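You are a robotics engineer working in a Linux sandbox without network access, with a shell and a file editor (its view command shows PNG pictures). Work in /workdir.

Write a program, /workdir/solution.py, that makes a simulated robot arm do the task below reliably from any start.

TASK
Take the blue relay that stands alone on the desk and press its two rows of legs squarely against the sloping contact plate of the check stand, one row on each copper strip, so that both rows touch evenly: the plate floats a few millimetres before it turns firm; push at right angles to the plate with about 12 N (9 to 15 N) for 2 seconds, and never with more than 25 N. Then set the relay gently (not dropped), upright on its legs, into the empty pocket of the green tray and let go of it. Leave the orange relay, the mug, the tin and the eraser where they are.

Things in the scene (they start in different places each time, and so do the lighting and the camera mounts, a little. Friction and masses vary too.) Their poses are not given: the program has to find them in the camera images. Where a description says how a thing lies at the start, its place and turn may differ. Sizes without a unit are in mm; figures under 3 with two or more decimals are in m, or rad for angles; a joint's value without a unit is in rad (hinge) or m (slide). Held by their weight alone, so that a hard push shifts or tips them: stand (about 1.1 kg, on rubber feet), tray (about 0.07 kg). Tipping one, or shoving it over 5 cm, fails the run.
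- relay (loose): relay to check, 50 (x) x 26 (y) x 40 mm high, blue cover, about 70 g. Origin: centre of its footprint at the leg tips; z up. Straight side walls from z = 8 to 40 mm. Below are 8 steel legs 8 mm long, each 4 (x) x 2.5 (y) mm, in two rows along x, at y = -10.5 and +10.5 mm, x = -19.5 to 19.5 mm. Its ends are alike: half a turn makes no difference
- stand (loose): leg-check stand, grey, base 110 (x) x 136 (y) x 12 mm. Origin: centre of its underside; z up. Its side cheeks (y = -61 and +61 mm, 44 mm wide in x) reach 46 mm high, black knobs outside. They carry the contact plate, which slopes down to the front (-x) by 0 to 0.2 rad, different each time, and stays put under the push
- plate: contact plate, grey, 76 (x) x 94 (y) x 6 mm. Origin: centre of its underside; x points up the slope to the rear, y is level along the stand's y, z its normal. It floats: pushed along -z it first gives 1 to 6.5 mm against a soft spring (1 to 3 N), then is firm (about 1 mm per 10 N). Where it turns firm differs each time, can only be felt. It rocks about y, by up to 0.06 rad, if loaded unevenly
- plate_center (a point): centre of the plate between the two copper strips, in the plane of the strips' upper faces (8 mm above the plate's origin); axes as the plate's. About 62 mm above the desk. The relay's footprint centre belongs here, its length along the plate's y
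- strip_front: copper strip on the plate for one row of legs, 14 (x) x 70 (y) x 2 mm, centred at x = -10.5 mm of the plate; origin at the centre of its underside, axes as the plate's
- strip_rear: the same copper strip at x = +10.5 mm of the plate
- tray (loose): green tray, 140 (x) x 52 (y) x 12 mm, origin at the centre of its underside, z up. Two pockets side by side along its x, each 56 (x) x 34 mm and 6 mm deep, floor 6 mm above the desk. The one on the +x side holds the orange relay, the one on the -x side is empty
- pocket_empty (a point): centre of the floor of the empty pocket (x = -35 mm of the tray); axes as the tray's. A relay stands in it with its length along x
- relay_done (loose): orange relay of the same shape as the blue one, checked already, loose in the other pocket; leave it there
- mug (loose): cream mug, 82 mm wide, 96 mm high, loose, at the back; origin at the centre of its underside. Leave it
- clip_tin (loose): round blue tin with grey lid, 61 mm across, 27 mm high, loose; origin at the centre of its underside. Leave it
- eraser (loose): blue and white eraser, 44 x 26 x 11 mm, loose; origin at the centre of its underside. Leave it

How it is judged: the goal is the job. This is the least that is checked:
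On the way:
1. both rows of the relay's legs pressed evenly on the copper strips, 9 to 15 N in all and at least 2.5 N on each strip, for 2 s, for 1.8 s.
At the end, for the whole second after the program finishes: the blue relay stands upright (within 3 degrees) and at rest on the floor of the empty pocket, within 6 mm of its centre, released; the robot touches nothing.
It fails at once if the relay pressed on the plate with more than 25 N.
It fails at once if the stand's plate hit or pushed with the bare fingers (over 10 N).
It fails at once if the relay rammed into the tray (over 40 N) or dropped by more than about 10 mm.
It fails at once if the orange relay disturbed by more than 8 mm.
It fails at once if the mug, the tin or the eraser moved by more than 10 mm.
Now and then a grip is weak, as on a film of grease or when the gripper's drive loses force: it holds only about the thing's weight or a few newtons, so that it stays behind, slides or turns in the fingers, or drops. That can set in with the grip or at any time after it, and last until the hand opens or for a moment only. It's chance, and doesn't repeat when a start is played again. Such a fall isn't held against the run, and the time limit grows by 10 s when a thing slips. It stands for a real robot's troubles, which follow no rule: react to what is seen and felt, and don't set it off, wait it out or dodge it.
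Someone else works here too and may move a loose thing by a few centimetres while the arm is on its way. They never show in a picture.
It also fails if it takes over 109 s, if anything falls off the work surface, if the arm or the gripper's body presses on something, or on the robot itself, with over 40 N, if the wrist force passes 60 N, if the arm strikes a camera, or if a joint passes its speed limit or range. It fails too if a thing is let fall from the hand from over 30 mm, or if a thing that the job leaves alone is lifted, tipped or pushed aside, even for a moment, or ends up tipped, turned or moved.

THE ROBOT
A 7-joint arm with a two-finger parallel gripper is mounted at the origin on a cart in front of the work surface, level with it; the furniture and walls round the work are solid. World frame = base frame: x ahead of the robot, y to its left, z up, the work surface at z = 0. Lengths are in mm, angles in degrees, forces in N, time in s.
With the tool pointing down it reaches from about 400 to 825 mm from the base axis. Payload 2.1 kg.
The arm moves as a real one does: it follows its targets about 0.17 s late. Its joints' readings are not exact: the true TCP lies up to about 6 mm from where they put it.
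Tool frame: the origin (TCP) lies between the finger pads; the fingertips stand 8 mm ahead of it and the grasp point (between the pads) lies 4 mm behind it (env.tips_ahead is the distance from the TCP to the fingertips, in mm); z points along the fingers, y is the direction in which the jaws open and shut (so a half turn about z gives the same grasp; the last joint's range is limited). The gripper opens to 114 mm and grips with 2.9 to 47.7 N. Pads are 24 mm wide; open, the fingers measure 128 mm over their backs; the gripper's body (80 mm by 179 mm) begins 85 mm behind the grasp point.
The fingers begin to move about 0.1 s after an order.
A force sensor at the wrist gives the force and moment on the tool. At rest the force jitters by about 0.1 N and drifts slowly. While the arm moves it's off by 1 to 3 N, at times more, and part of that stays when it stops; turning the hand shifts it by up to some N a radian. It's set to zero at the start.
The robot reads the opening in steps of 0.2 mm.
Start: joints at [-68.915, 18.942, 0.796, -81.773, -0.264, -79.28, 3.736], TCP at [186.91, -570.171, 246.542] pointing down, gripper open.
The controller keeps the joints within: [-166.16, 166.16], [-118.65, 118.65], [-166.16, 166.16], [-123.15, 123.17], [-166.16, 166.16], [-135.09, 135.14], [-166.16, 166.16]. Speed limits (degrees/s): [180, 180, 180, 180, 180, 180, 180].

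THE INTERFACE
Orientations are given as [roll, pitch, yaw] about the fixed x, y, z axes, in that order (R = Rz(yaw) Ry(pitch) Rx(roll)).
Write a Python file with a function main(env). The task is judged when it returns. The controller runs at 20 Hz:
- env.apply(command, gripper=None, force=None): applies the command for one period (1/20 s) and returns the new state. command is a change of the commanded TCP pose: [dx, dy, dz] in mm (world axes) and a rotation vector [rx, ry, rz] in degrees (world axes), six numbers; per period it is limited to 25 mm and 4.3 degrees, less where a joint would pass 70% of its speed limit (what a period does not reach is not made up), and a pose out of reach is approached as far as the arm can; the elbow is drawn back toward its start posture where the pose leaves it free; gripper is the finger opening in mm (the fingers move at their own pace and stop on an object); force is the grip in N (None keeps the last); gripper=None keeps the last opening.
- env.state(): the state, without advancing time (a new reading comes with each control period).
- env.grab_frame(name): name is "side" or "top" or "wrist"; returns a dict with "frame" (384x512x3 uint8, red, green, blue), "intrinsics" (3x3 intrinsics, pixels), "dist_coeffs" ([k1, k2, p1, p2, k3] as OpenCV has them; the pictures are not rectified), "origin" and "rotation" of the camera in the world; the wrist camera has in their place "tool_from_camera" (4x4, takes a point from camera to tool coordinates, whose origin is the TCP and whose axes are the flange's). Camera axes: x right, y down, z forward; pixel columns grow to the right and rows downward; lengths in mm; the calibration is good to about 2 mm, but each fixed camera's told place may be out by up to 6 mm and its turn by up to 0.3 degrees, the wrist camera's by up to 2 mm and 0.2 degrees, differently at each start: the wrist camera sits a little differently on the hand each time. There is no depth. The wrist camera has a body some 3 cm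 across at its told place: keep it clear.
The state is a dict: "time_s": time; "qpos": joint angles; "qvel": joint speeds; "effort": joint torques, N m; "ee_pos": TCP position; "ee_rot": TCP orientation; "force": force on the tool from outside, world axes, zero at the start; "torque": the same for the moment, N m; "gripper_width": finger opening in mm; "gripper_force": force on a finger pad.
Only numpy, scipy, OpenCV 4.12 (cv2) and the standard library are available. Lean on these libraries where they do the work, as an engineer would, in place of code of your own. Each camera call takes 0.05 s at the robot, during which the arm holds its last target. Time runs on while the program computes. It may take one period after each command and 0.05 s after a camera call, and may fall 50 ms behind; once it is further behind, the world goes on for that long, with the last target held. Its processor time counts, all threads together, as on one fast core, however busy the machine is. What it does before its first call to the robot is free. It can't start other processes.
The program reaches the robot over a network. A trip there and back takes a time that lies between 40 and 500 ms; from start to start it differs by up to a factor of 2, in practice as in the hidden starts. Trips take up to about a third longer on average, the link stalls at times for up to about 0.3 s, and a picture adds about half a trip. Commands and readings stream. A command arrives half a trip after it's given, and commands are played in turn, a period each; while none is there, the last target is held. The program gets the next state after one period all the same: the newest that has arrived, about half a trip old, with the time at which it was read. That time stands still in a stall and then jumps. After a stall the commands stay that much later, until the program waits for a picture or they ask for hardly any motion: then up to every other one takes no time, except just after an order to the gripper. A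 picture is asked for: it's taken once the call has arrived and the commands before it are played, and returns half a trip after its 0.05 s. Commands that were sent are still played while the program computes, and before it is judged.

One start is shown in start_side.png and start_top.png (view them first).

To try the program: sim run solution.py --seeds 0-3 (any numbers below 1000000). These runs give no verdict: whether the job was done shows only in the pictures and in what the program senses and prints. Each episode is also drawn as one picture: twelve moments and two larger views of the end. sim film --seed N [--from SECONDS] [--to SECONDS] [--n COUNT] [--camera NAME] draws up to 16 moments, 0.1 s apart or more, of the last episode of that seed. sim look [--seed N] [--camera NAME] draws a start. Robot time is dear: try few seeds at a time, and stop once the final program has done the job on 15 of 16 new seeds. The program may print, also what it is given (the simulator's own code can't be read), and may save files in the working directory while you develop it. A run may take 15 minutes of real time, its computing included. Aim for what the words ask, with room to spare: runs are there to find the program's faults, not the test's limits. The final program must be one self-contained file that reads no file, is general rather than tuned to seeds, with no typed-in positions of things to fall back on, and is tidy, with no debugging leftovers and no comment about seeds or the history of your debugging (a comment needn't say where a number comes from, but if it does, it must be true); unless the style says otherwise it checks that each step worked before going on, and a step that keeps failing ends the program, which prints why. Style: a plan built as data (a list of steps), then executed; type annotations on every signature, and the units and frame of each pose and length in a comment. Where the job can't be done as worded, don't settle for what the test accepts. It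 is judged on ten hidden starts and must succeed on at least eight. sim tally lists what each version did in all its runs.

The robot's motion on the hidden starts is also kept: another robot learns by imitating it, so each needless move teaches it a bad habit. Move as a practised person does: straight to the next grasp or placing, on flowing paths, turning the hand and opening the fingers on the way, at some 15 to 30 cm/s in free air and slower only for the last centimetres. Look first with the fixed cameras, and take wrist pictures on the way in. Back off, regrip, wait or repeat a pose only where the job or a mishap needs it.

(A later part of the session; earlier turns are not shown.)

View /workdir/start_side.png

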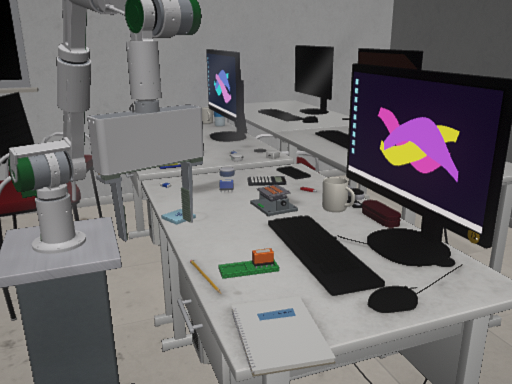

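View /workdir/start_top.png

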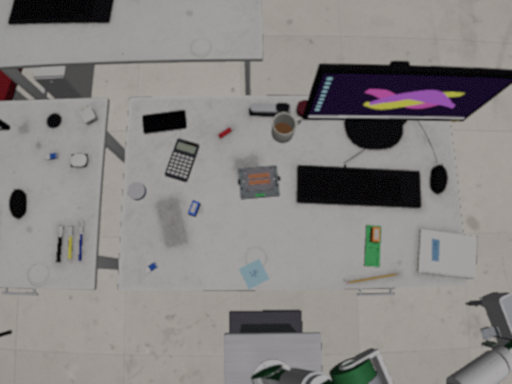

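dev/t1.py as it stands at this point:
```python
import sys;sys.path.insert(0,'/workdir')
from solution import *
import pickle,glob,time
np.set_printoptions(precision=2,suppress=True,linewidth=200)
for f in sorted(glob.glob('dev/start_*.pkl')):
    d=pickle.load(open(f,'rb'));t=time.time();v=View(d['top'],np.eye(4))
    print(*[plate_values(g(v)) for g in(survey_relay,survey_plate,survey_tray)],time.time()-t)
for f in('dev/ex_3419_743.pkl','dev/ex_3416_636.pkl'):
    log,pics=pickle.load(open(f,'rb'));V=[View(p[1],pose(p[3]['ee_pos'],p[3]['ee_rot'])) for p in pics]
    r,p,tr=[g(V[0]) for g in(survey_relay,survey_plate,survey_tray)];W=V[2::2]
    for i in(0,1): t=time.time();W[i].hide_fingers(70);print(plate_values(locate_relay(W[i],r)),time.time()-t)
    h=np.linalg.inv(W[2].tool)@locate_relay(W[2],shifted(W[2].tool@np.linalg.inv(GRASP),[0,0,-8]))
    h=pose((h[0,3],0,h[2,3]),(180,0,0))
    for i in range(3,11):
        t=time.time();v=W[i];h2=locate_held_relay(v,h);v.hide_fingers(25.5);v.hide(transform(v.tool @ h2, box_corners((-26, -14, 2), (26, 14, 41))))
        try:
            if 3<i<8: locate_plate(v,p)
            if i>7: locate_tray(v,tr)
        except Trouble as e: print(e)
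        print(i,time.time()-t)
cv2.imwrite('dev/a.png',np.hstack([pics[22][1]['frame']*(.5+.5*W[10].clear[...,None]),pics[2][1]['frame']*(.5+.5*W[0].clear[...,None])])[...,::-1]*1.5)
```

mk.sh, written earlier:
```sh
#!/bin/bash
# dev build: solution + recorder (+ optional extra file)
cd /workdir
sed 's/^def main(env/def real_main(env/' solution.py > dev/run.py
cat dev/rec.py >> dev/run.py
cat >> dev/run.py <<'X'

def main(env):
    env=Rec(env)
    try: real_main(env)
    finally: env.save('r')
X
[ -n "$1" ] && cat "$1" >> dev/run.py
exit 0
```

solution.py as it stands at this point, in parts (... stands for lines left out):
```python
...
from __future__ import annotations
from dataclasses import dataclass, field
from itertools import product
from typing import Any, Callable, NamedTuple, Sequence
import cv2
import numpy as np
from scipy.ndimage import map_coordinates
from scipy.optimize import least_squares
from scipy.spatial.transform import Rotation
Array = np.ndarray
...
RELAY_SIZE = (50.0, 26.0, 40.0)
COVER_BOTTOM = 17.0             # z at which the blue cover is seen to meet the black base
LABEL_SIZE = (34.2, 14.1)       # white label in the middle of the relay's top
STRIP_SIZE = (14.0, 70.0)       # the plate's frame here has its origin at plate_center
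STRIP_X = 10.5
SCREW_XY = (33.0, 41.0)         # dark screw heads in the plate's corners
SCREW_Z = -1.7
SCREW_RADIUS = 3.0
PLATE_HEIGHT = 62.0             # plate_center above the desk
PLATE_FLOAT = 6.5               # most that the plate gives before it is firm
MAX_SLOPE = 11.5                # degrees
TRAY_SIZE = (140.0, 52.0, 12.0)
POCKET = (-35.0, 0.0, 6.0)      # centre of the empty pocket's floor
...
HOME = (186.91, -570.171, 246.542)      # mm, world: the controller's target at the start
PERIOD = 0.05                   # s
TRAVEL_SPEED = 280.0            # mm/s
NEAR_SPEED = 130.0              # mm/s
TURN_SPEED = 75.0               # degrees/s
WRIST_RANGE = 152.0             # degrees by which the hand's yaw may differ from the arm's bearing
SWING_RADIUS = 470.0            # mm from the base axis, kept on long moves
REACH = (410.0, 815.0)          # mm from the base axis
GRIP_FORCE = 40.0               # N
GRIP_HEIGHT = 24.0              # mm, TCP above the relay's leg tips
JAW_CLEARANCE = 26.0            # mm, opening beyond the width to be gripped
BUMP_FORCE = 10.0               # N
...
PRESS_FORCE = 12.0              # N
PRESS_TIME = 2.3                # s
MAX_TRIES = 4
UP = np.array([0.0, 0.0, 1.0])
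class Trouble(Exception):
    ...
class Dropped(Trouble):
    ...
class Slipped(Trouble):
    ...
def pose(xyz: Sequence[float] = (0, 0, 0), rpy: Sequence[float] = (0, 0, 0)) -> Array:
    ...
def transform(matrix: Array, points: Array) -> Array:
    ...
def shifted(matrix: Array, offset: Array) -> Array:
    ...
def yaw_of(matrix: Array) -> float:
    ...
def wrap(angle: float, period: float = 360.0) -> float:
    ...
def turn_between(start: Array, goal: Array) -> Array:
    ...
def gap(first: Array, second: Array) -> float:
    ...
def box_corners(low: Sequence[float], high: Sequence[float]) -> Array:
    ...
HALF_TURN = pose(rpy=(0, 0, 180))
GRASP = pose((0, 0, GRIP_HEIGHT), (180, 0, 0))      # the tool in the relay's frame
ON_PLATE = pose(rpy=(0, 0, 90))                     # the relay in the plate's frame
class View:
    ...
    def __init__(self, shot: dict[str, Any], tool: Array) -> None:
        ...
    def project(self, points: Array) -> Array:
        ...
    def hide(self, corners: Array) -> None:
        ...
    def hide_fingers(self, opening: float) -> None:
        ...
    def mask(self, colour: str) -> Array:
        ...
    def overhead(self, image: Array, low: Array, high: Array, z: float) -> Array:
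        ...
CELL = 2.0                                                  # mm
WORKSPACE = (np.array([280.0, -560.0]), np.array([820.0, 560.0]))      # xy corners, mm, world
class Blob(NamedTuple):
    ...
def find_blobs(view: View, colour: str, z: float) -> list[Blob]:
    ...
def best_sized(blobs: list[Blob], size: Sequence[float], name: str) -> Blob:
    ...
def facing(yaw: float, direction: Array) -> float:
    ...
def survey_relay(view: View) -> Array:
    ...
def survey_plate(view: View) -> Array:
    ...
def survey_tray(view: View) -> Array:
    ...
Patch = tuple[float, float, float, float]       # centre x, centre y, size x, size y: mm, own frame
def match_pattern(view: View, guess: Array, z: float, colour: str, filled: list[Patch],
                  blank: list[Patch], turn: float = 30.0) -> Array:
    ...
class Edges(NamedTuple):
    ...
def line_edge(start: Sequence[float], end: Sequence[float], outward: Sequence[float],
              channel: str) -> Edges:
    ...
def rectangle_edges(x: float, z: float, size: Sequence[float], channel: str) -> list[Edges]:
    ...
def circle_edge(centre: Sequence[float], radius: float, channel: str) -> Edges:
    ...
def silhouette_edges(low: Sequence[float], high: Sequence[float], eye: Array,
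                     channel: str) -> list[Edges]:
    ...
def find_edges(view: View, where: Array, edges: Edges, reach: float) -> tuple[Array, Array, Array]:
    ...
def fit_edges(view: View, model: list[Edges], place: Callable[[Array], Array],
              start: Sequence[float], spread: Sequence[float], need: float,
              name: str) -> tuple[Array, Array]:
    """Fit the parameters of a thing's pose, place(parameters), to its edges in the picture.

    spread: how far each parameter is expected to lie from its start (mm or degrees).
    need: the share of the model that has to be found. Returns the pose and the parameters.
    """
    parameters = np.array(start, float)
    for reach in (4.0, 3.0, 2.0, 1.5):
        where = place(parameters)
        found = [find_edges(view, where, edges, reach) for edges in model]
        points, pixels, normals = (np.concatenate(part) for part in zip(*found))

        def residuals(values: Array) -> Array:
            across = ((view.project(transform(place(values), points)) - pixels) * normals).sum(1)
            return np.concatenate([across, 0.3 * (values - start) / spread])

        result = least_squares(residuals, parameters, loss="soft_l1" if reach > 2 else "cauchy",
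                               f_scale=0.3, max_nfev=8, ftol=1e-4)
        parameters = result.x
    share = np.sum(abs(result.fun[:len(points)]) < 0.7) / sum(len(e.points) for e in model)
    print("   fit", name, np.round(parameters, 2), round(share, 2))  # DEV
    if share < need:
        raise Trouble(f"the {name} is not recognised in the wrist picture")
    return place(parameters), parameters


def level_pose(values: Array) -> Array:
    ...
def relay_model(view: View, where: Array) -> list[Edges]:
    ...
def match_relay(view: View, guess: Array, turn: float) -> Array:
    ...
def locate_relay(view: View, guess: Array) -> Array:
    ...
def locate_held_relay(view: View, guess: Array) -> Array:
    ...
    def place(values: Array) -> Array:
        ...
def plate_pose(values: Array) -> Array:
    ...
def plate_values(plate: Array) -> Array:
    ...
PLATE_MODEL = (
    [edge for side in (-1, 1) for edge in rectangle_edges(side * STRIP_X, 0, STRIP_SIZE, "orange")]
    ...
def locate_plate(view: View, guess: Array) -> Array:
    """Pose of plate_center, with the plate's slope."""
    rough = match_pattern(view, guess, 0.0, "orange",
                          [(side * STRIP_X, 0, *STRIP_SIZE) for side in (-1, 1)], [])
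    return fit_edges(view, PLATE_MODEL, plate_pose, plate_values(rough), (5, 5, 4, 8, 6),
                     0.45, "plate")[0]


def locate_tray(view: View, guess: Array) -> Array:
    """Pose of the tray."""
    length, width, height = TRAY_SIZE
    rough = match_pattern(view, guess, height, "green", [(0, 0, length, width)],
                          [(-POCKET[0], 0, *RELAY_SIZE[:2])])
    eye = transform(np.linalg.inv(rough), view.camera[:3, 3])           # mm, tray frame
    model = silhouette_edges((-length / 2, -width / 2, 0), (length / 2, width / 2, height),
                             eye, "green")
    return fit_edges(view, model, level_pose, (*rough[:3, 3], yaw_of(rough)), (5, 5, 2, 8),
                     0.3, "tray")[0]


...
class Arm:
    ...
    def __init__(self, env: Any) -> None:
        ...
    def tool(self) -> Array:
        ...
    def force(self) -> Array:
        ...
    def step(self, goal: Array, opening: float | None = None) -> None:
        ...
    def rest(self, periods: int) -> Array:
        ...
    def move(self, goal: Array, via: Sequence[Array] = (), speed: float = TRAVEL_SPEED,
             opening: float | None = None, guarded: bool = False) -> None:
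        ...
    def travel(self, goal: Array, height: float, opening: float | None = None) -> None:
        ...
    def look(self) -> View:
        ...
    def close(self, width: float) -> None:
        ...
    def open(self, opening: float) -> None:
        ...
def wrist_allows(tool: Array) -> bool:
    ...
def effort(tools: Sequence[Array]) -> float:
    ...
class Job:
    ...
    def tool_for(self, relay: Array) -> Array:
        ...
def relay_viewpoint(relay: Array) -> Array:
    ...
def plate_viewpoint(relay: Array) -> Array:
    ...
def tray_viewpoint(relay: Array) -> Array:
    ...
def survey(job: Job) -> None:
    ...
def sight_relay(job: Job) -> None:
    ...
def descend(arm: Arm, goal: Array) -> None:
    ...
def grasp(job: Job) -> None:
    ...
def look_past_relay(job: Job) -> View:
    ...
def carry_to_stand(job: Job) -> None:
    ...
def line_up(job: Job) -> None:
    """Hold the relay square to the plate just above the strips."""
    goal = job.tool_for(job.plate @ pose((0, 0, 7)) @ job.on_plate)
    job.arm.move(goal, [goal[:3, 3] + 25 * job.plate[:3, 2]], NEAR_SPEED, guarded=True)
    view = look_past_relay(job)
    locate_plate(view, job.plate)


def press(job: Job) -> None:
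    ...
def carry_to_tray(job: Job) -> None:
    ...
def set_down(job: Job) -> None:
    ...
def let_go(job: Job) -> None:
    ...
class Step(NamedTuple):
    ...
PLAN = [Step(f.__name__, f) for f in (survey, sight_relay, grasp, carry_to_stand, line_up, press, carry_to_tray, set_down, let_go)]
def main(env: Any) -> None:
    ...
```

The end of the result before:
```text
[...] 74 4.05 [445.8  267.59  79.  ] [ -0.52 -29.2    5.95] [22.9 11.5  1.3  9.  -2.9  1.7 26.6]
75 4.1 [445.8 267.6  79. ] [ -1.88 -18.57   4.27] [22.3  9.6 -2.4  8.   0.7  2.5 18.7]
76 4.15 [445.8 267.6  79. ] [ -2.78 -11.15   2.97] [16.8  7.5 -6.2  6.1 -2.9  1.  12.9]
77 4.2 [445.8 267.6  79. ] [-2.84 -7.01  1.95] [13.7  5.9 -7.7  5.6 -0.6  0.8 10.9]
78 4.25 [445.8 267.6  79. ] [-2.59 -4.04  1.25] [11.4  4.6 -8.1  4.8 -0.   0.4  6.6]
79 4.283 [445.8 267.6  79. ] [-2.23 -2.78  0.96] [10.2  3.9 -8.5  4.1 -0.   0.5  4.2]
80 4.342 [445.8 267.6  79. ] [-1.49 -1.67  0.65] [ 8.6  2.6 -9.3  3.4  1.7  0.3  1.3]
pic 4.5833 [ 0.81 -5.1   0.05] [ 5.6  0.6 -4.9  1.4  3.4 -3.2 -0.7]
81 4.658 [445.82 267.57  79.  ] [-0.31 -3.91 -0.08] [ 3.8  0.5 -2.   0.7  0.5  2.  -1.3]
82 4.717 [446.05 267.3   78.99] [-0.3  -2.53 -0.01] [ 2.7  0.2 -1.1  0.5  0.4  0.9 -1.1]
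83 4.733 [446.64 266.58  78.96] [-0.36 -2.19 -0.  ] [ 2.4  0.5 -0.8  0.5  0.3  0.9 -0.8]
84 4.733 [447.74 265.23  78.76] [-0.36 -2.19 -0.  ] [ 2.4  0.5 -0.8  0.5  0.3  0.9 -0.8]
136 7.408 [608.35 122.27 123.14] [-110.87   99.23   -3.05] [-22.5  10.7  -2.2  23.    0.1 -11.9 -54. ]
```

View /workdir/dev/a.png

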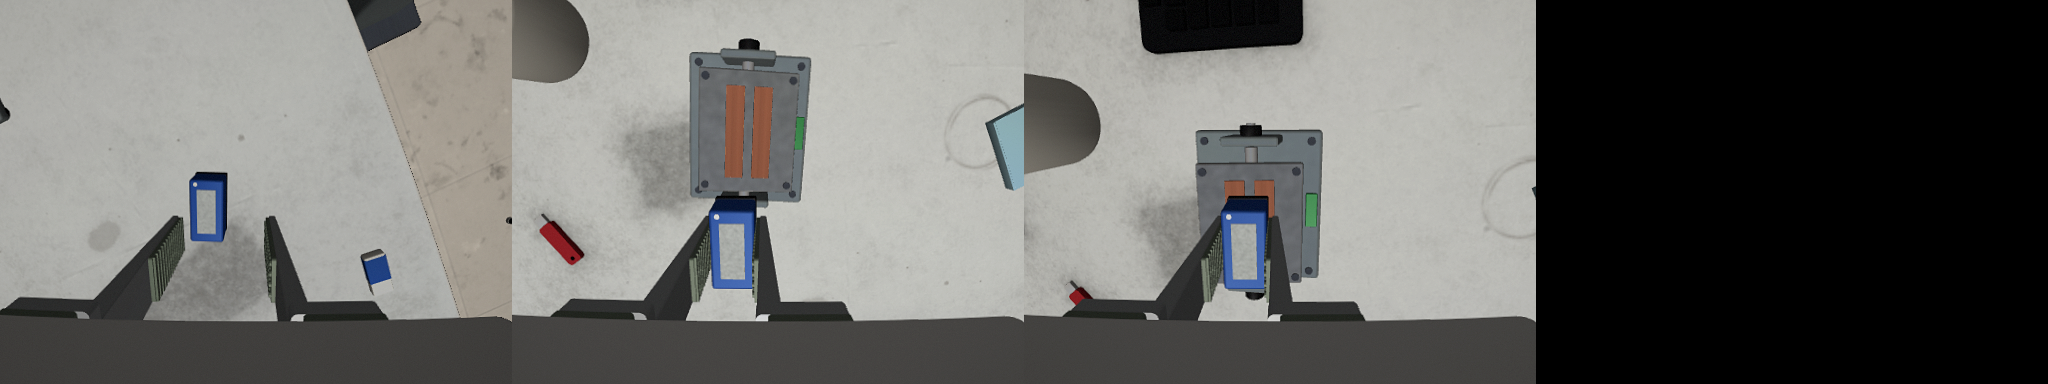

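```bash
cd /workdir; python - <<'E'
s=open('solution.py').read()
s=s.replace('''def locate_tray(''','''def refine_plate(view: View, plate: Array) -> Array:
    """The plate's pose, shifted to suit the parts that show round the relay held above it."""
    return fit_edges(view, PLATE_MODEL, lambda v: plate @ pose(v), (0, 0, 0), (2, 2, 1),
                     0.2, "plate")[0]


def locate_tray(''')
s=s.replace('''    view = look_past_relay(job)
    locate_plate(view, job.plate)''','''    job.plate = refine_plate(look_past_relay(job), job.plate)''')
open('solution.py','w').write(s)
E
dev/mk.sh; sim run dev/run.py --seeds 2 > dev/o.txt; cat dev/o.txt
```

```text
seed 2: stopped at 10.11 s: the program stopped with an error, or used up its computing time (10.11 s, 0.06 s of it while the program computed)
  peaks (forces smoothed over 0.04 s; joint_speed as a share of its limit): {'wrist_N': 1.63, 'joint_speed': 0.31}; upsets: ['relay was moved 19 mm at 3.5 s']
  printed:
    Traceback (most recent call last):
      File "/workdir/dev/run.py", line 776, in main
        try: real_main(env)
             ~~~~~~~~~^^^^^
      File "/workdir/dev/run.py", line 761, in real_main
        step.run(job)
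        ~~~~~~~~^^^^^
      File "/workdir/dev/run.py", line 690, in line_up
        job.plate = refine_plate(look_past_relay(job), job.plate)
                    ~~~~~~~~~~~~^^^^^^^^^^^^^^^^^^^^^^^^^^^^^^^^^
      File "/workdir/dev/run.py", line 456, in refine_plate
        return fit_edges(view, PLATE_MODEL, lambda v: plate @ pose(v), (0, 0, 0), (2, 2, 1),
               ~~~~~~~~~^^^^^^^^^^^^^^^^^^^^^^^^^^^^^^^^^^^^^^^^^^^^^^^^^^^^^^^^^^^^^^^^^^^^
      File "/workdir/dev/run.py", line 383, in fit_edges
        raise Trouble(f"the {name} is not recognised in the wrist picture")
    program.Trouble: the plate is not recognised in the wrist picture
    survey 0.0
    sight_relay 0.0
       look 4.58 [ 0.81 -5.1   0.05] [-0.26  0.11 -0.6 ] [  19.   16.   18. -110.   -6.  -56.  157.]
       fit relay [-0.8   0.28 -0.86 -2.25] 1.0
    grasp 4.5833
    carry_to_stand 6.2167
       look 8.39 [0.09 1.64 0.28] [ 0.06 -0.07  0.13] [  8.  28.   5. -86.  -3. -67. 107.]
       fit held relay [-0.29 -0.72  0.52 -0.18] 0.99
       held [-2.16  0.81 23.48] [0.   0.18 0.  ]
       fit plate [626.14  39.99  61.44  -5.34   6.82] 1.0
    line_up 8.3917
       look 10.05 [ 0.12 -0.3   0.9 ] [ 0.01 -0.05 -0.11] [  7.  24.   1. -96.  -2. -53. 104.]
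       fit held relay [-0.04 -0.04  0.01  0.3 ] 1.0
       held [-2.41  0.85 23.47] [-0.   -0.12  0.  ]
       fit plate [-0.58 -2.34 11.93] 0.17
    /workdir/dev/r_3279_561.pkl
seed 2 drawn, picture: /workdir/pics/film_15_2.png
1 run
```

```bash
cd /workdir; cat > dev/t3.py <<'E'
import sys;sys.path.insert(0,'/workdir')
from solution import *
import pickle
np.set_printoptions(precision=2,suppress=True,linewidth=200)
log,pics=pickle.load(open('dev/r_3279_561.pkl','rb'));V=[View(p[1],pose(p[3]['ee_pos'],p[3]['ee_rot'])) for p in pics]
v=V[3];T=plate_pose([626.14 , 39.99,  61.44,  -5.34 ,  6.82])
h=locate_held_relay(v,np.linalg.inv(GRASP));v.hide_fingers(25.5);v.hide(transform(v.tool @ h, box_corners((-26, -14, 2), (26, 14, 41))))
im=cv2.resize((pics[3][1]['frame']*(.7+.6*v.clear[...,None])).clip(0,255).astype('u1')[120:300,160:310,::-1],None,fx=6,fy=6,interpolation=0)
for e in PLATE_MODEL:
    for p in v.project(transform(T,e.points)): cv2.circle(im,tuple(((p-(160,120)+.5)*6).astype(int)),2,(0,255,0),-1)
    for p in find_edges(v,T,e,4)[1]: cv2.circle(im,tuple(((p-(160,120)+.5)*6).astype(int)),2,(0,0,255),-1)
cv2.imwrite('dev/a.png',im)
E
python dev/t3.py
```

View /workdir/dev/a.png

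```text
   fit held relay [-0.34 -0.66  0.52  0.12] 1.0
```

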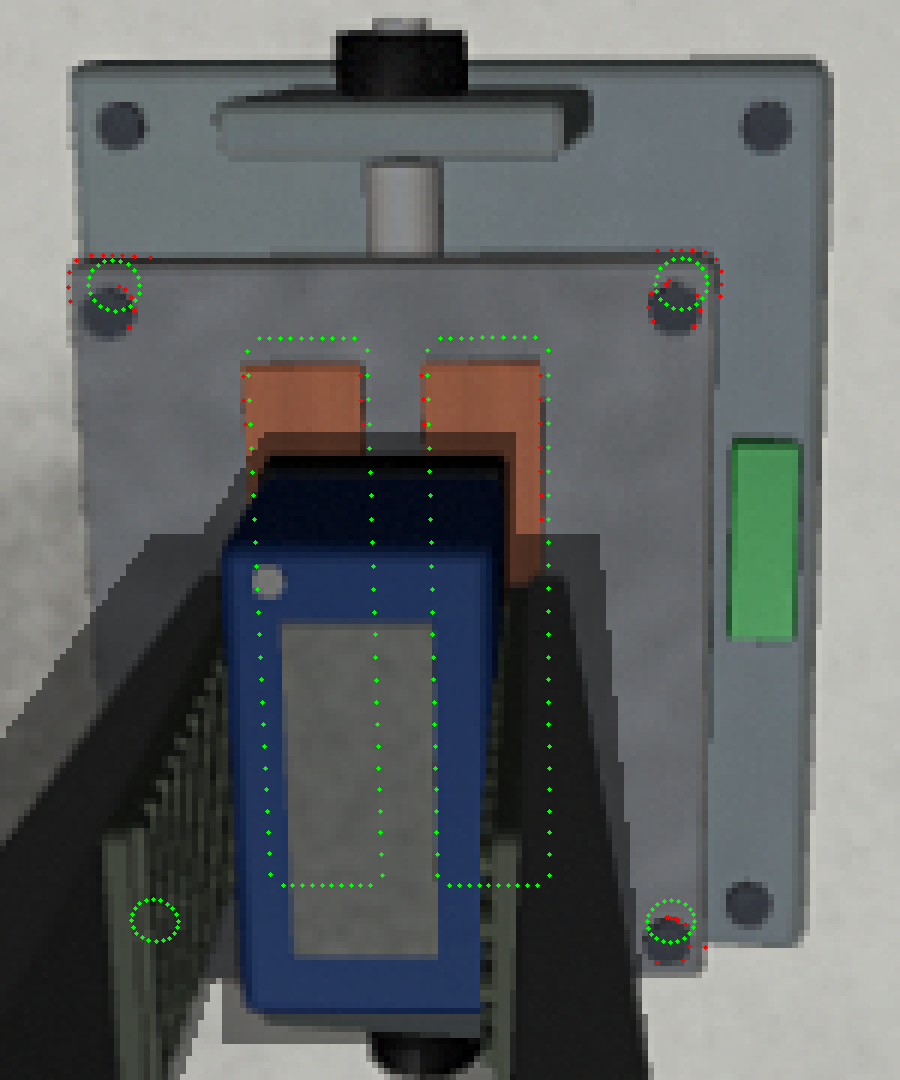

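```bash
cd /workdir; python - <<'E'
s=open('solution.py').read()
s=s.replace('''    return fit_edges(view, PLATE_MODEL, lambda v: plate @ pose(v), (0, 0, 0), (2, 2, 1),
                     0.2, "plate")[0]''','''    return fit_edges(view, PLATE_MODEL, lambda v: plate @ pose((*v, 0)), (0, 0), (4, 4),
                     0.2, "plate")[0]''')
s=s.replace("for reach in (4.0, 3.0, 2.0, 1.5):","for reach in (7.0, 4.0, 3.0, 2.0, 1.5):")
open('solution.py','w').write(s)
E
echo "refine_plate(v,T)" >> dev/t3.py; python dev/t3.py; python dev/t1.py 2>/dev/null| grep -E "fit (pl|tr|rel)"
cat > dev/x1.py <<'E'
_look=Arm.look
def look2(self):
    v=_look(self); self.rest(8); return _look(self)
Arm.look=look2
E
dev/mk.sh dev/x1.py; sim run dev/run.py --seeds 2 > dev/o.txt; cat dev/o.txt
```

```text
   fit held relay [-0.34 -0.66  0.52  0.12] 1.0
   fit plate [0.75 3.04] 0.38
   fit relay [ 1.97 -0.18  0.21 -0.97] 1.0
   fit relay [-0.36  0.38  0.4  -1.22] 1.0
   fit relay [-2.21  0.82  0.26 -0.19] 1.0
   fit plate [570.07  70.14  61.41 -32.01   7.69] 0.72
   fit plate [570.19  70.04  61.99 -31.93   9.04] 1.0
   fit plate [570.34  70.41  61.88 -31.91   8.71] 0.82
   fit plate [570.66  70.29  61.77 -31.87   8.99] 0.48
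   fit tray [ 434.08 -321.37   -2.48   29.06] 0.62
   fit tray [ 434.58 -321.84   -1.79   29.1 ] 0.77
   fit tray [ 434.28 -321.78   -2.09   29.02] 0.57
   fit relay [-2.6  -0.35 -0.46  1.59] 1.0
   fit relay [ 0.22 -0.29 -0.12  1.64] 1.0
   fit relay [-1.8  -0.63 -0.38  4.99] 1.0
   fit plate [658.4   25.    62.15  28.73   4.23] 0.68
   fit plate [659.28  25.36  61.88  28.79   4.51] 1.0
   fit plate [659.4   25.54  62.02  28.77   4.3 ] 0.93
   fit plate [659.7   25.67  61.76  28.71   4.14] 0.56
   fit tray [ 461.4  -321.38   -2.39  -33.32] 0.72
   fit tray [ 461.32 -321.99   -2.01  -33.35] 0.7
   fit tray [ 461.51 -321.81   -2.34  -33.33] 0.69
seed 2: ran (31.74 s, 0.17 s of it while the program computed)
  peaks (forces smoothed over 0.04 s; joint_speed as a share of its limit): {'wrist_N': 16.99, 'joint_speed': 0.31}; upsets: ['relay was moved 19 mm at 3.5 s']
  printed:
    survey 0.0
    sight_relay 0.0
       look 4.59 [ 0.81 -5.1   0.05] [-0.26  0.11 -0.6 ] [  19.   16.   18. -110.   -6.  -56.  157.]
       look 5.61 [-0.03 -0.03 -0.02] [-0.01  0.01 -0.08] [  23.   16.   14. -109.   -5.  -56.  156.]
       fit relay [-0.5   0.45 -0.67 -1.77] 1.0
    grasp 5.6083
    carry_to_stand 7.1
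       look 9.22 [-0.11  2.86  0.16] [ 0.07 -0.06  0.18] [  9.  28.   4. -85.  -2. -67. 107.]
       look 10.18 [ 0.05 -0.28 -0.01] [-0.   0.  -0.1] [ 10.  28.   4. -85.  -2. -67. 106.]
       fit held relay [ 0.35 -0.7   0.19 -0.28] 1.0
       held [-1.45  0.8  23.81] [ 0.    0.28 -0.  ]
       fit plate [626.13  43.03  61.35  -5.12   6.82] 1.0
    line_up 10.1833
       look 11.83 [ 0.03 -0.51  0.52] [ 0.01 -0.01 -0.13] [  8.  24.  -0. -96.  -1. -53. 104.]
       look 12.72 [-0.15 -0.01  0.59] [ 0.01 -0.04 -0.08] [  8.  24.  -1. -96.  -1. -53. 104.]
       fit held relay [-0.01 -0.05 -0.   -0.02] 1.0
       held [-1.44  0.85 23.81] [ 0.    0.31 -0.  ]
       fit plate [ 0.75 -0.36] 0.42
    press 12.725
    P 13.37 -1.35 -4.26 [ 0.  -0.1 -0.5] [ 3. 93.  9.] 40
    P 13.43 -1.2 -3.38 [-0.1 -0.4 -0.2] [ 7. 91. 22.] 40
    P 13.47 -1.05 -2.76 [ 0.2 -0.2 -0.5] [ 5. 96. 19.] 40
    P 13.53 -0.9 -2.27 [ 0.  -0.1 -0.3] [ 1. 92.  6.] 40
    P 13.56 -0.75 -2.05 [-0.2 -0.2 -0.2] [-3. 89. 11.] 40
    P 13.62 -0.6 -1.73 [-0.1 -0.4 -0. ] [ 1. 94. 11.] 40
    P 13.68 -0.45 -1.58 [ 0.  -0.2 -0.2] [ 2. 98. 10.] 40
    P 13.72 -0.3 -1.43 [-0.2 -0.3 -0.5] [ 1. 93. 12.] 40
    P 13.75 -0.15 -1.37 [-0.1 -0.1 -0.2] [  2. 103.  14.] 40
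    P 13.82 -0.0 -1.17 [-0.1 -0.6 -0.4] [-8. 96. 14.] 40
    P 13.86 0.15 -1.08 [ 0.  -0.4 -0.6] [-4. 95. 11.] 40
    P 13.92 0.3 -0.93 [ 0.1 -0.  -0.2] [-6. 93. 13.] 40
    P 13.96 0.45 -0.81 [ 0.1  0.2 -0.2] [ 6. 98. 17.] 40
    P 14.03 0.6 -0.64 [-0.2 -0.1 -0.4] [ 2. 88. 13.] 40
    P 14.08 0.75 -0.49 [-0.1 -0.1 -0.3] [ 7. 87. 11.] 40
    P 14.12 0.9 -0.39 [ 0.2 -0.  -0.4] [ 2. 81. 16.] 40
    P 14.18 1.05 -0.12 [ 0.  -0.1 -0.1] [-2. 97. 18.] 40
    P 14.22 1.2 0.11 [-0.2 -0.3 -0.1] [-2. 87. 10.] 40
    P 14.27 1.35 0.19 [-0.2  0.1  0.4] [-12.  99.   8.] 40
    P 14.32 1.5 0.23 [-0.1  0.2  1. ] [ -7. 116.   9.] 40
    P 14.38 1.63 0.34 [-0.1 -0.3  0.9] [-10. 127.  13.] 40
    P 14.43 1.77 0.51 [ 0.  -0.2  1. ] [ -6. 118.  13.] 40
    P 14.47 1.91 0.67 [-0.1 -0.2  1. ] [-23. 110.  11.] 40
    P 14.52 2.05 0.84 [-0.2 -0.2  0.8] [-24.  99.  14.] 40
    P 14.57 2.19 1.03 [-0.2 -0.1  1.2] [-21.  93.  11.] 40
    P 14.62 2.32 1.2 [-0.1 -0.1  1.3] [-17.  80.   8.] 40
    P 14.68 2.45 1.36 [0.1 0.2 1.1] [-18.  72.  17.] 40
    P 14.72 2.59 1.53 [ 0.1 -0.1  1.5] [-16.  55.  16.] 40
    P 14.76 2.72 1.62 [ 0.1 -0.2  1.3] [-10.  49.  11.] 40
    P 14.82 2.86 1.81 [-0.  -0.1  1.2] [-14.  42.   9.] 40
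    P 14.88 2.99 1.98 [ 0.1 -0.1  1.2] [-14.  29.  14.] 40
    P 14.93 3.13 2.12 [-0.1 -0.1  1.3] [-15.  17.  19.] 40
    P 14.97 3.26 2.24 [-0.  -0.3  1.5] [-16.   8.  13.] 40
    P 15.02 3.39 2.37 [ 0.  -0.2  1.4] [-15.   3.  16.] 40
    P 15.07 3.52 2.56 [ 0.2 -0.1  1.5] [-11.  -6.  16.] 40
    P 15.12 3.65 2.67 [-0.   0.   1.7] [-13.  -1.  16.] 40
    P 15.18 3.78 2.83 [0.2 0.2 1.9] [-17.   7.   9.] 40
    P 15.22 3.91 2.86 [ 0.2 -0.1  2.2] [-12.  22.  12.] 40
    P 15.28 4.03 2.92 [-0.2 -0.1  2.7] [-14.  53.  17.] 40
    P 15.33 4.15 2.99 [-0.4  0.1  3.4] [-22.  86.  12.] 40
    P 15.38 4.26 3.03 [-0.4  0.1  3.5] [-26. 107.  18.] 40
    P 15.41 4.36 3.08 [-0.3 -0.2  4. ] [-40. 130.  16.] 40
    P 15.48 4.46 3.2 [-0.5 -0.3  4.9] [-32. 160.   9.] 40
    P 15.52 4.5 3.26 [-0.6 -0.4  5.3] [-46. 169.  17.] 40
    P 15.57 4.53 3.34 [-0.8 -0.1  5.7] [-63. 200.   8.] 40
    P 15.62 4.56 3.41 [-0.8 -0.2  6.4] [-50. 221.  15.] 40
    P 15.66 4.59 3.46 [-0.8 -0.2  6.4] [-59. 239.  15.] 40
    P 15.72 4.62 3.52 [-1.  -0.4  6.9] [-70. 269.  13.] 40
    P 15.78 4.64 3.54 [-0.9 -0.2  6.8] [-68. 274.   8.] 40
    P 15.82 4.67 3.55 [-0.9 -0.1  7.2] [-65. 285.  13.] 40
    P 15.88 4.69 3.57 [-1.4 -0.3  7.2] [-64. 290.  15.] 40
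    P 15.93 4.72 3.56 [-1.  -0.5  7.5] [-67. 303.  18.] 40
    P 15.97 4.74 3.58 [-1.2 -0.3  7.2] [-70. 300.   8.] 40
    P 16.02 4.77 3.61 [-1.2 -0.4  7.6] [-80. 308.   8.] 40
    P 16.07 4.79 3.61 [-1.1 -0.1  7.6] [-72. 313.  15.] 40
    P 16.12 4.81 3.62 [-1.  -0.2  7.5] [-72. 316.  17.] 40
    P 16.18 4.83 3.62 [-1.3 -0.2  7.7] [-73. 314.  18.] 40
    P 16.23 4.85 3.63 [-1.3 -0.3  8. ] [-77. 316.  18.] 40
    P 16.27 4.87 3.64 [-1.3 -0.6  7.9] [-74. 316.  10.] 40
    P 16.32 4.89 3.65 [-0.9 -0.2  7.9] [-73. 324.   9.] 40
    P 16.36 4.91 3.65 [-1.2 -0.2  7.9] [-72. 322.  17.] 40
    P 16.42 4.94 3.65 [-1.2 -0.3  8.3] [-78. 322.  17.] 40
    P 16.46 4.95 3.66 [-1.5 -0.2  7.8] [-74. 325.   8.] 40
    P 16.52 4.97 3.69 [-1.2 -0.3  8.1] [-78. 329.  12.] 40
    P 16.57 4.99 3.69 [-1.1 -0.3  8.3] [-81. 328.   5.] 40
    P 16.62 5.01 3.69 [-1.5 -0.3  8. ] [-73. 331.  17.] 40
    P 16.66 5.03 3.7 [-0.9 -0.1  8.2] [-74. 333.  11.] 40
    P 16.72 5.05 3.71 [-1.1 -0.3  8.3] [-77. 340.  13.] 40
    P 16.77 5.07 3.72 [-1.2 -0.3  8.2] [-72. 335.  19.] 40
    P 16.79 5.09 3.71 [-1.1 -0.4  8.3] [-78. 345.  11.] 40
    P 16.79 5.11 3.71 [-1.1 -0.4  8.3] [-78. 345.  11.] 40
    P 16.79 5.13 3.71 [-1.1 -0.4  8.3] [-78. 345.  11.] 40
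    P 16.98 5.15 3.75 [-1.2 -0.4  8.5] [-75. 353.  11.] 40
    P 17.02 5.16 3.76 [-1.3 -0.4  8.5] [-77. 357.  11.] 40
    P 17.08 5.18 3.77 [-1.4 -0.1  8.7] [-76. 343.  12.] 40
    P 17.13 5.2 3.77 [-1.2 -0.4  8.5] [-75. 353.  13.] 40
    P 17.18 5.21 3.78 [-1.4 -0.5  8.7] [-87. 356.   6.] 40
    P 17.19 5.23 3.78 [-1.3 -0.4  8.8] [-82. 350.   9.] 40
    P 17.27 5.25 3.79 [-1.4 -0.4  8.8] [-84. 363.  14.] 40
    P 17.32 5.26 3.81 [-1.4 -0.3  8.8] [-83. 356.  16.] 40
    P 17.38 5.28 3.81 [-1.4 -0.3  9. ] [-84. 364.  13.] 40
    P 17.43 5.29 3.81 [-1.6 -0.5  8.9] [-81. 362.   9.] 40
    P 17.46 5.31 3.82 [-1.3 -0.4  8.9] [-75. 365.  11.] 40
    P 17.5 5.33 3.82 [-1.2 -0.4  8.9] [-84. 366.  13.] 40
    P 17.57 5.34 3.82 [-1.3 -0.3  9. ] [-83. 364.  10.] 40
    P 17.61 5.36 3.83 [-1.4 -0.3  9.1] [-87. 371.  13.] 40
    P 17.67 5.37 3.84 [-1.4 -0.5  9. ] [-88. 375.   9.] 40
    P 17.73 5.39 3.85 [-1.5 -0.4  9.2] [-81. 373.   7.] 40
    P 17.75 5.4 3.85 [-1.6 -0.3  9. ] [-85. 375.  13.] 40
    P 17.82 5.41 3.85 [-1.1 -0.5  9. ] [-77. 380.  16.] 40
    P 17.87 5.43 3.87 [-1.1 -0.1  9.2] [-82. 380.   9.] 40
    P 17.93 5.44 3.87 [-1.5 -0.4  9.3] [-90. 382.  11.] 40
    P 17.96 5.46 3.87 [-1.5 -0.5  9.2] [-90. 386.   3.] 40
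    P 18.02 5.47 3.88 [-1.5 -0.5  9.5] [-82. 384.   6.] 40
    P 18.07 5.48 3.88 [-1.3 -0.3  9.4] [-79. 388.   4.] 40
    P 18.12 5.5 3.89 [-1.2 -0.5  9.4] [-86. 390.  12.] 40
    P 18.18 5.51 3.9 [-1.4 -0.6  9.5] [-89. 393.  15.] 40
    P 18.23 5.52 3.9 [-1.5 -0.5  9.6] [-84. 387.   6.] 40
    P 18.27 5.53 3.91 [-1.4 -0.2  9.6] [-93. 393.  12.] 40
    P 18.32 5.54 3.9 [-1.4 -0.4  9.8] [-87. 397.   9.] 40
    P 18.38 5.56 3.9 [-1.4 -0.4  9.5] [-85. 399.  15.] 40
    P 18.43 5.57 3.92 [-1.7 -0.5  9.7] [-92. 395.   9.] 40
    P 18.47 5.58 3.92 [-1.5 -0.3 10.2] [-83. 399.  14.] 40
    P 18.52 5.59 3.93 [-1.7 -0.2  9.7] [-91. 400.   9.] 40
    P 18.57 5.6 3.94 [-1.5 -0.4  9.8] [-92. 399.  15.] 40
    P 18.62 5.61 3.93 [-1.2 -0.6  9.8] [-93. 397.   3.] 40
    P 18.67 5.62 3.94 [-1.4 -0.1  9.8] [-96. 398.  15.] 40
    P 18.72 5.63 3.94 [-1.5 -0.3  9.7] [-86. 402.  12.] 40
    P 18.77 5.64 3.95 [-1.2 -0.5  9.9] [-91. 408.   7.] 40
    P 18.82 5.65 3.96 [-1.5 -0.4  9.9] [-89. 405.   9.] 40
    P 18.86 5.67 3.96 [-1.5 -0.3 10.1] [-93. 413.   7.] 40
    P 18.93 5.67 3.97 [-1.5 -0.5  9.8] [-79. 414.  10.] 40
    P 18.97 5.69 3.96 [-1.4 -0.2 10. ] [-83. 408.   4.] 40
    P 18.97 5.7 3.96 [-1.4 -0.2 10. ] [-83. 408.   4.] 40
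    P 18.97 5.71 3.96 [-1.4 -0.2 10. ] [-83. 408.   4.] 40
    P 18.97 5.72 3.96 [-1.4 -0.2 10. ] [-83. 408.   4.] 40
    P 19.17 5.73 3.97 [-1.6 -0.5 10.3] [-97. 415.  13.] 40
    P 19.21 5.73 3.97 [-1.6 -0.2 10.2] [-92. 418.   8.] 40
    P 19.27 5.74 3.98 [-1.6 -0.5 10.2] [-90. 412.  12.] 40
    P 19.32 5.75 3.99 [-1.9 -0.2 10.3] [-90. 416.   7.] 40
    P 19.38 5.76 3.99 [-1.5 -0.3 10.1] [-88. 418.  10.] 40
    P 19.42 5.77 3.99 [-1.6 -0.3 10.1] [-100.  424.   13.] 40
    P 19.48 5.78 4.0 [-1.5 -0.4 10.3] [-98. 424.   6.] 40
    P 19.52 5.79 4.01 [-1.5 -0.3 10.4] [-94. 417.  19.] 40
    P 19.57 5.8 4.02 [-1.7 -0.3 10.2] [-92. 421.   9.] 40
    P 19.62 5.81 4.01 [-1.8 -0.5 10.1] [-86. 426.   8.] 40
    P 19.68 5.82 4.03 [-1.7 -0.5 10.3] [-95. 424.   7.] 40
    P 19.72 5.82 4.01 [-1.3 -0.5 10.4] [-92. 420.   7.] 40
    P 19.76 5.83 4.01 [-1.5 -0.5 10.7] [-96. 426.  14.] 40
    P 19.82 5.84 4.03 [-1.6 -0.4 10.5] [-92. 435.   9.] 40
    P 19.87 5.85 4.03 [-1.7 -0.2 10.4] [-86. 424.   6.] 40
    P 19.91 5.85 4.04 [-1.5 -0.6 10.3] [-91. 428.   5.] 40
    P 19.98 5.86 4.03 [-1.6 -0.6 10.7] [-98. 431.   9.] 40
    P 20.02 5.87 4.04 [-1.8 -0.3 10.4] [-97. 434.  13.] 40
    P 20.07 5.88 4.05 [-1.4 -0.4 10.4] [-99. 435.  18.] 40
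    P 20.12 5.88 4.04 [-1.5 -0.5 10.4] [-94. 444.  13.] 40
    P 20.17 5.89 4.04 [-1.7 -0.7 10.6] [-97. 445.  11.] 40
    P 20.23 5.9 4.05 [-1.5 -0.1 10.5] [-96. 446.   0.] 40
    P 20.26 5.91 4.05 [-1.7 -0.6 10.8] [-93. 439.   8.] 40
    P 20.31 5.91 4.05 [-1.6 -0.5 10.8] [-102.  436.   10.] 40
    P 20.38 5.92 4.06 [-1.6 -0.4 10.4] [-88. 442.  12.] 40
    P 20.4 5.93 4.05 [-1.6 -0.3 10.8] [-98. 435.  15.] 40
    P 20.48 5.93 4.06 [-1.6 -0.3 10.6] [-96. 435.  10.] 40
    P 20.52 5.94 4.06 [-1.8 -0.3 10.5] [-92. 443.   8.] 40
    P 20.57 5.95 4.06 [-1.6 -0.3 10.6] [-99. 447.   5.] 40
    P 20.62 5.95 4.07 [-1.8 -0.5 10.6] [-96. 441.   9.] 40
    P 20.68 5.96 4.07 [-1.8 -0.3 10.6] [-90. 440.  10.] 40
    P 20.72 5.97 4.08 [-1.6 -0.3 10.7] [-90. 447.   9.] 40
    P 20.76 5.97 4.08 [-1.8 -0.4 10.8] [-98. 446.   9.] 40
    P 20.8 5.98 4.08 [-1.7 -0.6 11. ] [-99. 449.   7.] 40
    P 20.88 5.99 4.09 [-1.6 -0.3 10.8] [-99. 451.   8.] 40
    P 20.93 5.99 4.08 [-1.7 -0.3 10.8] [-93. 454.  13.] 40
    P 20.98 6.0 4.09 [-1.7 -0.3 10.8] [-99. 455.  11.] 40
    P 21.02 6.0 4.09 [-1.7 -0.3 10.8] [-96. 456.  10.] 40
    P 21.07 6.01 4.09 [-1.5 -0.4 10.9] [-93. 453.   8.] 40
    P 21.12 6.02 4.09 [-1.8 -0.6 11. ] [-103.  456.   13.] 40
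    P 21.18 6.02 4.08 [-1.8 -0.3 11.1] [-97. 453.   6.] 40
    P 21.23 6.02 4.08 [-1.9 -0.6 11. ] [-98. 458.  12.] 40
    P 21.26 6.03 4.09 [-1.7 -0.4 11. ] [-97. 455.   8.] 40
    P 21.32 6.03 4.1 [-1.7 -0.5 11. ] [-104.  459.   11.] 40
    P 21.38 6.04 4.1 [-1.8 -0.2 10.8] [-107.  455.   14.] 40
    P 21.43 6.05 4.08 [-1.8 -0.4 11. ] [-96. 452.  11.] 40
    P 21.48 6.05 4.11 [-1.9 -0.3 11. ] [-101.  452.    3.] 40
    carry_to_tray 21.475
       look 23.73 [-0.27  0.32 -1.4 ] [ 0.04  0.17 -0.11] [  -6.   18.  -17. -107.    6.  -56.  143.]
       look 24.62 [-0.01 -0.01  0.01] [ 0.    0.01 -0.08] [  -8.   17.  -15. -107.    5.  -56.  144.]
       fit held relay [0.23 0.01 0.41 0.11] 1.0
       held [-1.29  0.83 23.4 ] [ 0.   0.2 -0. ]
       fit tray [ 465.36 -209.44   -3.46   10.  ] 0.53
    set_down 24.6167
    S 26.13 4.0 4.34 [ 0.1  0.4 -0. ]
    S 26.16 3.8 4.29 [ 0.   0.2 -0.3]
    S 26.23 3.6 4.13 [ 0.1 -0.1  0.1]
    S 26.27 3.4 4.06 [-0.1  0.1  0.1]
    S 26.33 3.2 3.98 [-0.   0.4  0.2]
    S 26.37 3.0 3.91 [ 0.1  0.1 -0.4]
    S 26.37 2.8 3.91 [ 0.1  0.1 -0.4]
    S 26.37 2.6 3.91 [ 0.1  0.1 -0.4]
    S 26.53 2.4 3.61 [ 0.1  0.2 -0. ]
    S 26.57 2.2 3.52 [ 0.4  0.1 -0.2]
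    S 26.63 2.0 3.41 [0.2 0.  0.1]
    S 26.68 1.8 3.33 [ 0.2  0.1 -0.1]
    S 26.72 1.6 3.26 [ 0.1 -0.  -0. ]
    S 26.78 1.4 3.13 [ 0.2 -0.2  0.1]
    S 26.83 1.2 3.05 [0.3 0.  0.6]
    S 26.88 1.0 3.01 [-0.1  0.   1.6]
    S 26.92 0.8 2.99 [-0.5  0.3  2.1]
    S 26.98 0.6 2.94 [-0.8  0.7  3.6]
    S 27.02 2.93 [-1.   0.5  4.3]
    S 27.08 2.88 [-1.4  1.1  7. ]
    S 27.13 2.87 [-1.8  1.   8.5]
    S 27.18 2.85 [-2.   1.2  9.3]
    S 27.23 2.83 [-1.9  1.2 10.1]
    S 27.28 2.8 [-2.5  1.7 11.3]
    S 27.33 2.79 [-2.9  1.5 12.4]
    S 27.39 2.79 [-3.2  1.8 12.9]
    S 27.41 2.78 [-3.1  1.8 13.5]
    S 27.48 2.76 [-3.4  1.8 14.3]
    let_go 27.4833
       look 29.42 [-0.01  0.39 -0.19] [-0.    0.03 -0.03] [ -13.   15.  -11. -110.    4.  -55.  145.]
       look 30.33 [ 0.97 -0.42  0.72] [-0.04 -0.08 -0.07] [ -14.   15.  -10. -110.    3.  -55.  145.]
       fit relay [ 1.16  0.36  3.15 -0.7 ] 1.0
       placed [-0.8  0.7  3.1]
    /workdir/dev/r_3279_561.pkl
seed 2 drawn, picture: /workdir/pics/film_16_2.png
1 run
```

```bash
cd /workdir; cat > dev/fk.py <<'E'
import pickle,numpy as np
from scipy.spatial.transform import Rotation as R
from scipy.optimize import least_squares
S=[l[3] for f in('dev/ex_3419_743.pkl','dev/r_3279_561.pkl') for l in pickle.load(open(f,'rb'))[0][::10]]
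import itertools
for s4,s6 in itertools.product((1,-1),repeat=2):
  def fk(q,p):
    T=np.eye(4)
    for a,ax,t in zip(q*[1,1,1,s4,1,s6,1],'zyzyzyz',[(0,0,0),(0,0,p[0]),(0,0,0),(p[4],0,p[1]),(p[5],0,0),(0,0,p[2]),(p[6],0,p[3])]):
        M=np.eye(4);M[:3,3]=t;M[:3,:3]=R.from_euler(ax,a,degrees=True).as_matrix();T=T@M
    return T[:3,3]
  r=least_squares(lambda p:np.concatenate([fk(s['qpos'],p)-s['ee_pos'] for s in S]),[340,400,400,300,0,0,0],max_nfev=10);print(s4,s6,r.x.round(1),np.abs(r.fun).max())
E
python dev/fk.py
cat > dev/x1.py <<'E'
def look2(self):
    for i in range(4):
        shot=self.env.grab_frame('wrist')
    self.state=self.env.state()
    return View(shot,self.tool)
Arm.look=look2
PLAN=[s for s in PLAN if s.name in('survey','sight_relay','grasp','carry_to_stand','carry_to_tray')]
E
dev/mk.sh dev/x1.py; sim run dev/run.py --seeds 3-4 > dev/o.txt; cat dev/o.txt
```

```text
1 1 [ 309.5 -449.   421.7 -328.1 1133.1  137.6  244.2] 45.04099204471626
1 -1 [-95.1 260.9 494.5 -88.6 924.  273.1   4.6] 49.160929505668435
-1 1 [-77.3 490.2 546.4  15.3 -18.1  87.4 -64. ] 45.9568885261877
-1 -1 [364.9 440.7 460.4 433.3  11.7  11.2   3.5] 46.88444943076519
seed 3: ran (12.82 s, 0.19 s of it while the program computed)
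  peaks (forces smoothed over 0.04 s; joint_speed as a share of its limit): {'wrist_N': 3.2, 'joint_speed': 0.21}; upsets: ['relay was moved 25 mm at 1.5 s']
  printed:
    survey 0.0
    sight_relay 0.0
       fit relay [-0.3  -0.74  1.1   1.54] 1.0
    grasp 3.5
    carry_to_stand 5.075
       fit held relay [-1.71 -0.28 -0.47  0.13] 0.99
       held [ 0.18  0.56 24.47] [ 0.   -0.13 -0.  ]
       fit plate [612.85 122.25  62.73   6.75   2.06] 0.92
    carry_to_tray 8.475
       fit held relay [ 0.1  -0.05  0.52 -0.15] 0.99
       held [ 0.38  0.61 23.95] [ 0.    0.02 -0.  ]
       fit tray [388.09 366.19  -1.93 -27.38] 0.65
    /workdir/dev/r_3432_557.pkl
seed 4: ran (16.11 s, 0.14 s of it while the program computed)
  peaks (forces smoothed over 0.04 s; joint_speed as a share of its limit): {'wrist_N': 1.96, 'joint_speed': 0.27}
  printed:
    survey 0.0
    sight_relay 0.0
       fit relay [-1.63  1.78 -2.16 -2.31] 1.0
    grasp 6.1333
    carry_to_stand 7.7083
       fit held relay [-0.58 -0.51  1.02 -0.23] 0.99
       held [-0.42  0.51 22.98] [ 0.    0.23 -0.  ]
       fit plate [635.61 148.63  60.4  -26.08   7.41] 1.0
    carry_to_tray 10.425
       fit held relay [-0.04  0.01 -0.02  0.26] 1.0
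       held [-0.64  0.5  23.  ] [ 0.   -0.03 -0.  ]
       fit tray [ 437.34 -318.71   -4.89    1.94] 0.47
    /workdir/dev/r_3435_628.pkl
seed 3 drawn, picture: /workdir/pics/film_18_3.png
seed 4 drawn, picture: /workdir/pics/film_18_4.png
2 run
```

```bash
cd /workdir; cat > dev/t4.py <<'E'
import sys;sys.path.insert(0,'/workdir')
from solution import *
import solution,pickle,io,contextlib
np.set_printoptions(precision=2,suppress=True,linewidth=200)
d=pickle.load(open('dev/start_1799213037969.pkl','rb'));v=View(d['side'],np.eye(4))
for z in(242,500,540,580,620):print(z,v.project(np.array([188,-569.,z]))*1.8)
for f in('dev/r_3432_557.pkl','dev/r_3435_628.pkl'):
    log,pics=pickle.load(open(f,'rb'));V=[View(p[1],pose(p[3]['ee_pos'],p[3]['ee_rot'])) for p in pics]
    g=[survey_relay(V[0]),survey_plate(V[0]),survey_tray(V[0])]
    for k,fn in enumerate((locate_relay,locate_plate,locate_tray)):
      for i in range(1+4*k,5+4*k):
        v=V[i];v.hide_fingers(pics[i][3]['gripper_width'])
        if k: v.hide(transform(v.tool @ np.linalg.inv(GRASP), box_corners((-26, -14, 2), (26, 14, 41))))
        with contextlib.redirect_stdout(io.StringIO()):
          try:r=plate_values(fn(v,g[k]))
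          except Trouble: r=None
        print(k,r,'tcp',v.tool[:3,3],round(pics[i][3]['time_s'],2),abs(pics[i][3]['qvel']).max().round(1))
E
python dev/t4.py
```

```text
242 [298.51 403.72]
500 [273.79 116.49]
540 [269.48  66.37]
580 [265.03  14.54]
620 [260.42 -39.09]
0 [ 392.78 -199.62   -1.56   96.      0.  ] tcp [ 405.04 -226.61   80.91] 2.67 3.7
0 [ 389.83 -204.18    0.61   95.87    0.  ] tcp [ 404.87 -226.45   79.29] 2.93 0.4
0 [ 390.03 -204.05    1.03   95.98    0.  ] tcp [ 404.75 -226.51   79.04] 3.19 0.2
0 [ 390.11 -203.95    1.1    96.      0.  ] tcp [ 404.87 -226.24   79.01] 3.5 0.1
1 [614.82 126.42  62.44   6.69   2.05] tcp [606.2  173.07 122.36] 7.65 3.0
1 [613.   122.14  62.67   6.67   2.18] tcp [607.39 172.93 122.16] 7.92 0.3
1 [612.82 122.33  62.62   6.73   2.24] tcp [607.32 173.23 122.03] 8.21 0.2
1 [612.85 122.25  62.73   6.75   2.06] tcp [607.27 173.39 121.99] 8.47 0.2
2 [386.42 366.73  -4.99 -26.95  -0.  ] tcp [345.88 384.89  88.04] 10.57 4.3
2 [389.65 363.73  -2.47 -27.67  -0.  ] tcp [347.48 382.4   86.35] 10.82 2.7
2 [387.74 366.77  -2.2  -27.32  -0.  ] tcp [347.49 381.88  86.05] 11.08 0.7
2 [388.09 366.19  -1.93 -27.38  -0.  ] tcp [345.96 383.87  86.06] 11.4 0.3
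0 [591.47 277.93  -2.79 103.57   0.  ] tcp [581.69 284.14  79.15] 4.94 2.8
0 [587.92 283.66  -2.19 104.29   0.  ] tcp [580.46 286.67  79.01] 5.33 0.8
0 None tcp [580.52 288.5   79.  ] 5.74 0.3
0 [588.29 279.87  -2.16 104.     0.  ] tcp [580.83 288.18  78.99] 6.13 0.3
1 [636.64 145.85  59.5  -26.77   7.1 ] tcp [653.58 203.77 122.36] 9.32 1.0
1 [635.05 147.95  60.28 -26.09   7.12] tcp [653.13 202.13 122.04] 9.7 0.8
1 [636.1  148.72  60.28 -26.11   7.3 ] tcp [653.46 201.79 121.99] 10.08 0.5
1 [635.61 148.63  60.4  -26.08   7.41] tcp [653.78 201.89 121.99] 10.43 0.2
2 [ 438.4  -321.48   -6.1     1.64    0.  ] tcp [ 408.49 -309.     86.56] 13.5 2.5
2 [ 437.44 -318.85   -4.92    1.87    0.  ] tcp [ 409.68 -309.29   85.99] 13.88 0.2
2 [ 437.21 -318.77   -4.66    1.93    0.  ] tcp [ 409.59 -309.6    85.97] 14.26 0.2
2 [ 437.33 -318.67   -4.87    1.96    0.  ] tcp [ 409.57 -309.64   85.98] 14.64 0.2
```

```bash
cd /workdir; cat > dev/t3.py <<'E'
import sys;sys.path.insert(0,'/workdir')
from solution import *
import pickle
np.set_printoptions(precision=2,suppress=True,linewidth=200)
log,pics=pickle.load(open('dev/r_3435_628.pkl','rb'));V=[View(p[1],pose(p[3]['ee_pos'],p[3]['ee_rot'])) for p in pics]
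v=V[3];v.hide_fingers(52);T=match_relay(v,survey_relay(V[0]),45);print(plate_values(T))
im=cv2.resize((pics[3][1]['frame']*(.7+.6*v.clear[...,None])).clip(0,255).astype('u1')[140:280,160:310,::-1],None,fx=6,fy=6,interpolation=0)
for e in relay_model(v,T):
    for p in v.project(transform(T,e.points)): cv2.circle(im,tuple(((p-(160,140)+.5)*6).astype(int)),2,(0,255,0),-1)
    for p in find_edges(v,T,e,7)[1]: cv2.circle(im,tuple(((p-(160,140)+.5)*6).astype(int)),2,(0,0,255),-1)
cv2.imwrite('dev/a.png',im)
locate_relay(v,survey_relay(V[0]))
E
python dev/t3.py 2>&1 | head -3
```

View /workdir/dev/a.png

```text
[587.04 279.81  -0.   106.31   0.  ]
   fit relay [  8.56  -3.71 -23.95  -2.36] 0.59
Traceback (most recent call last):
```

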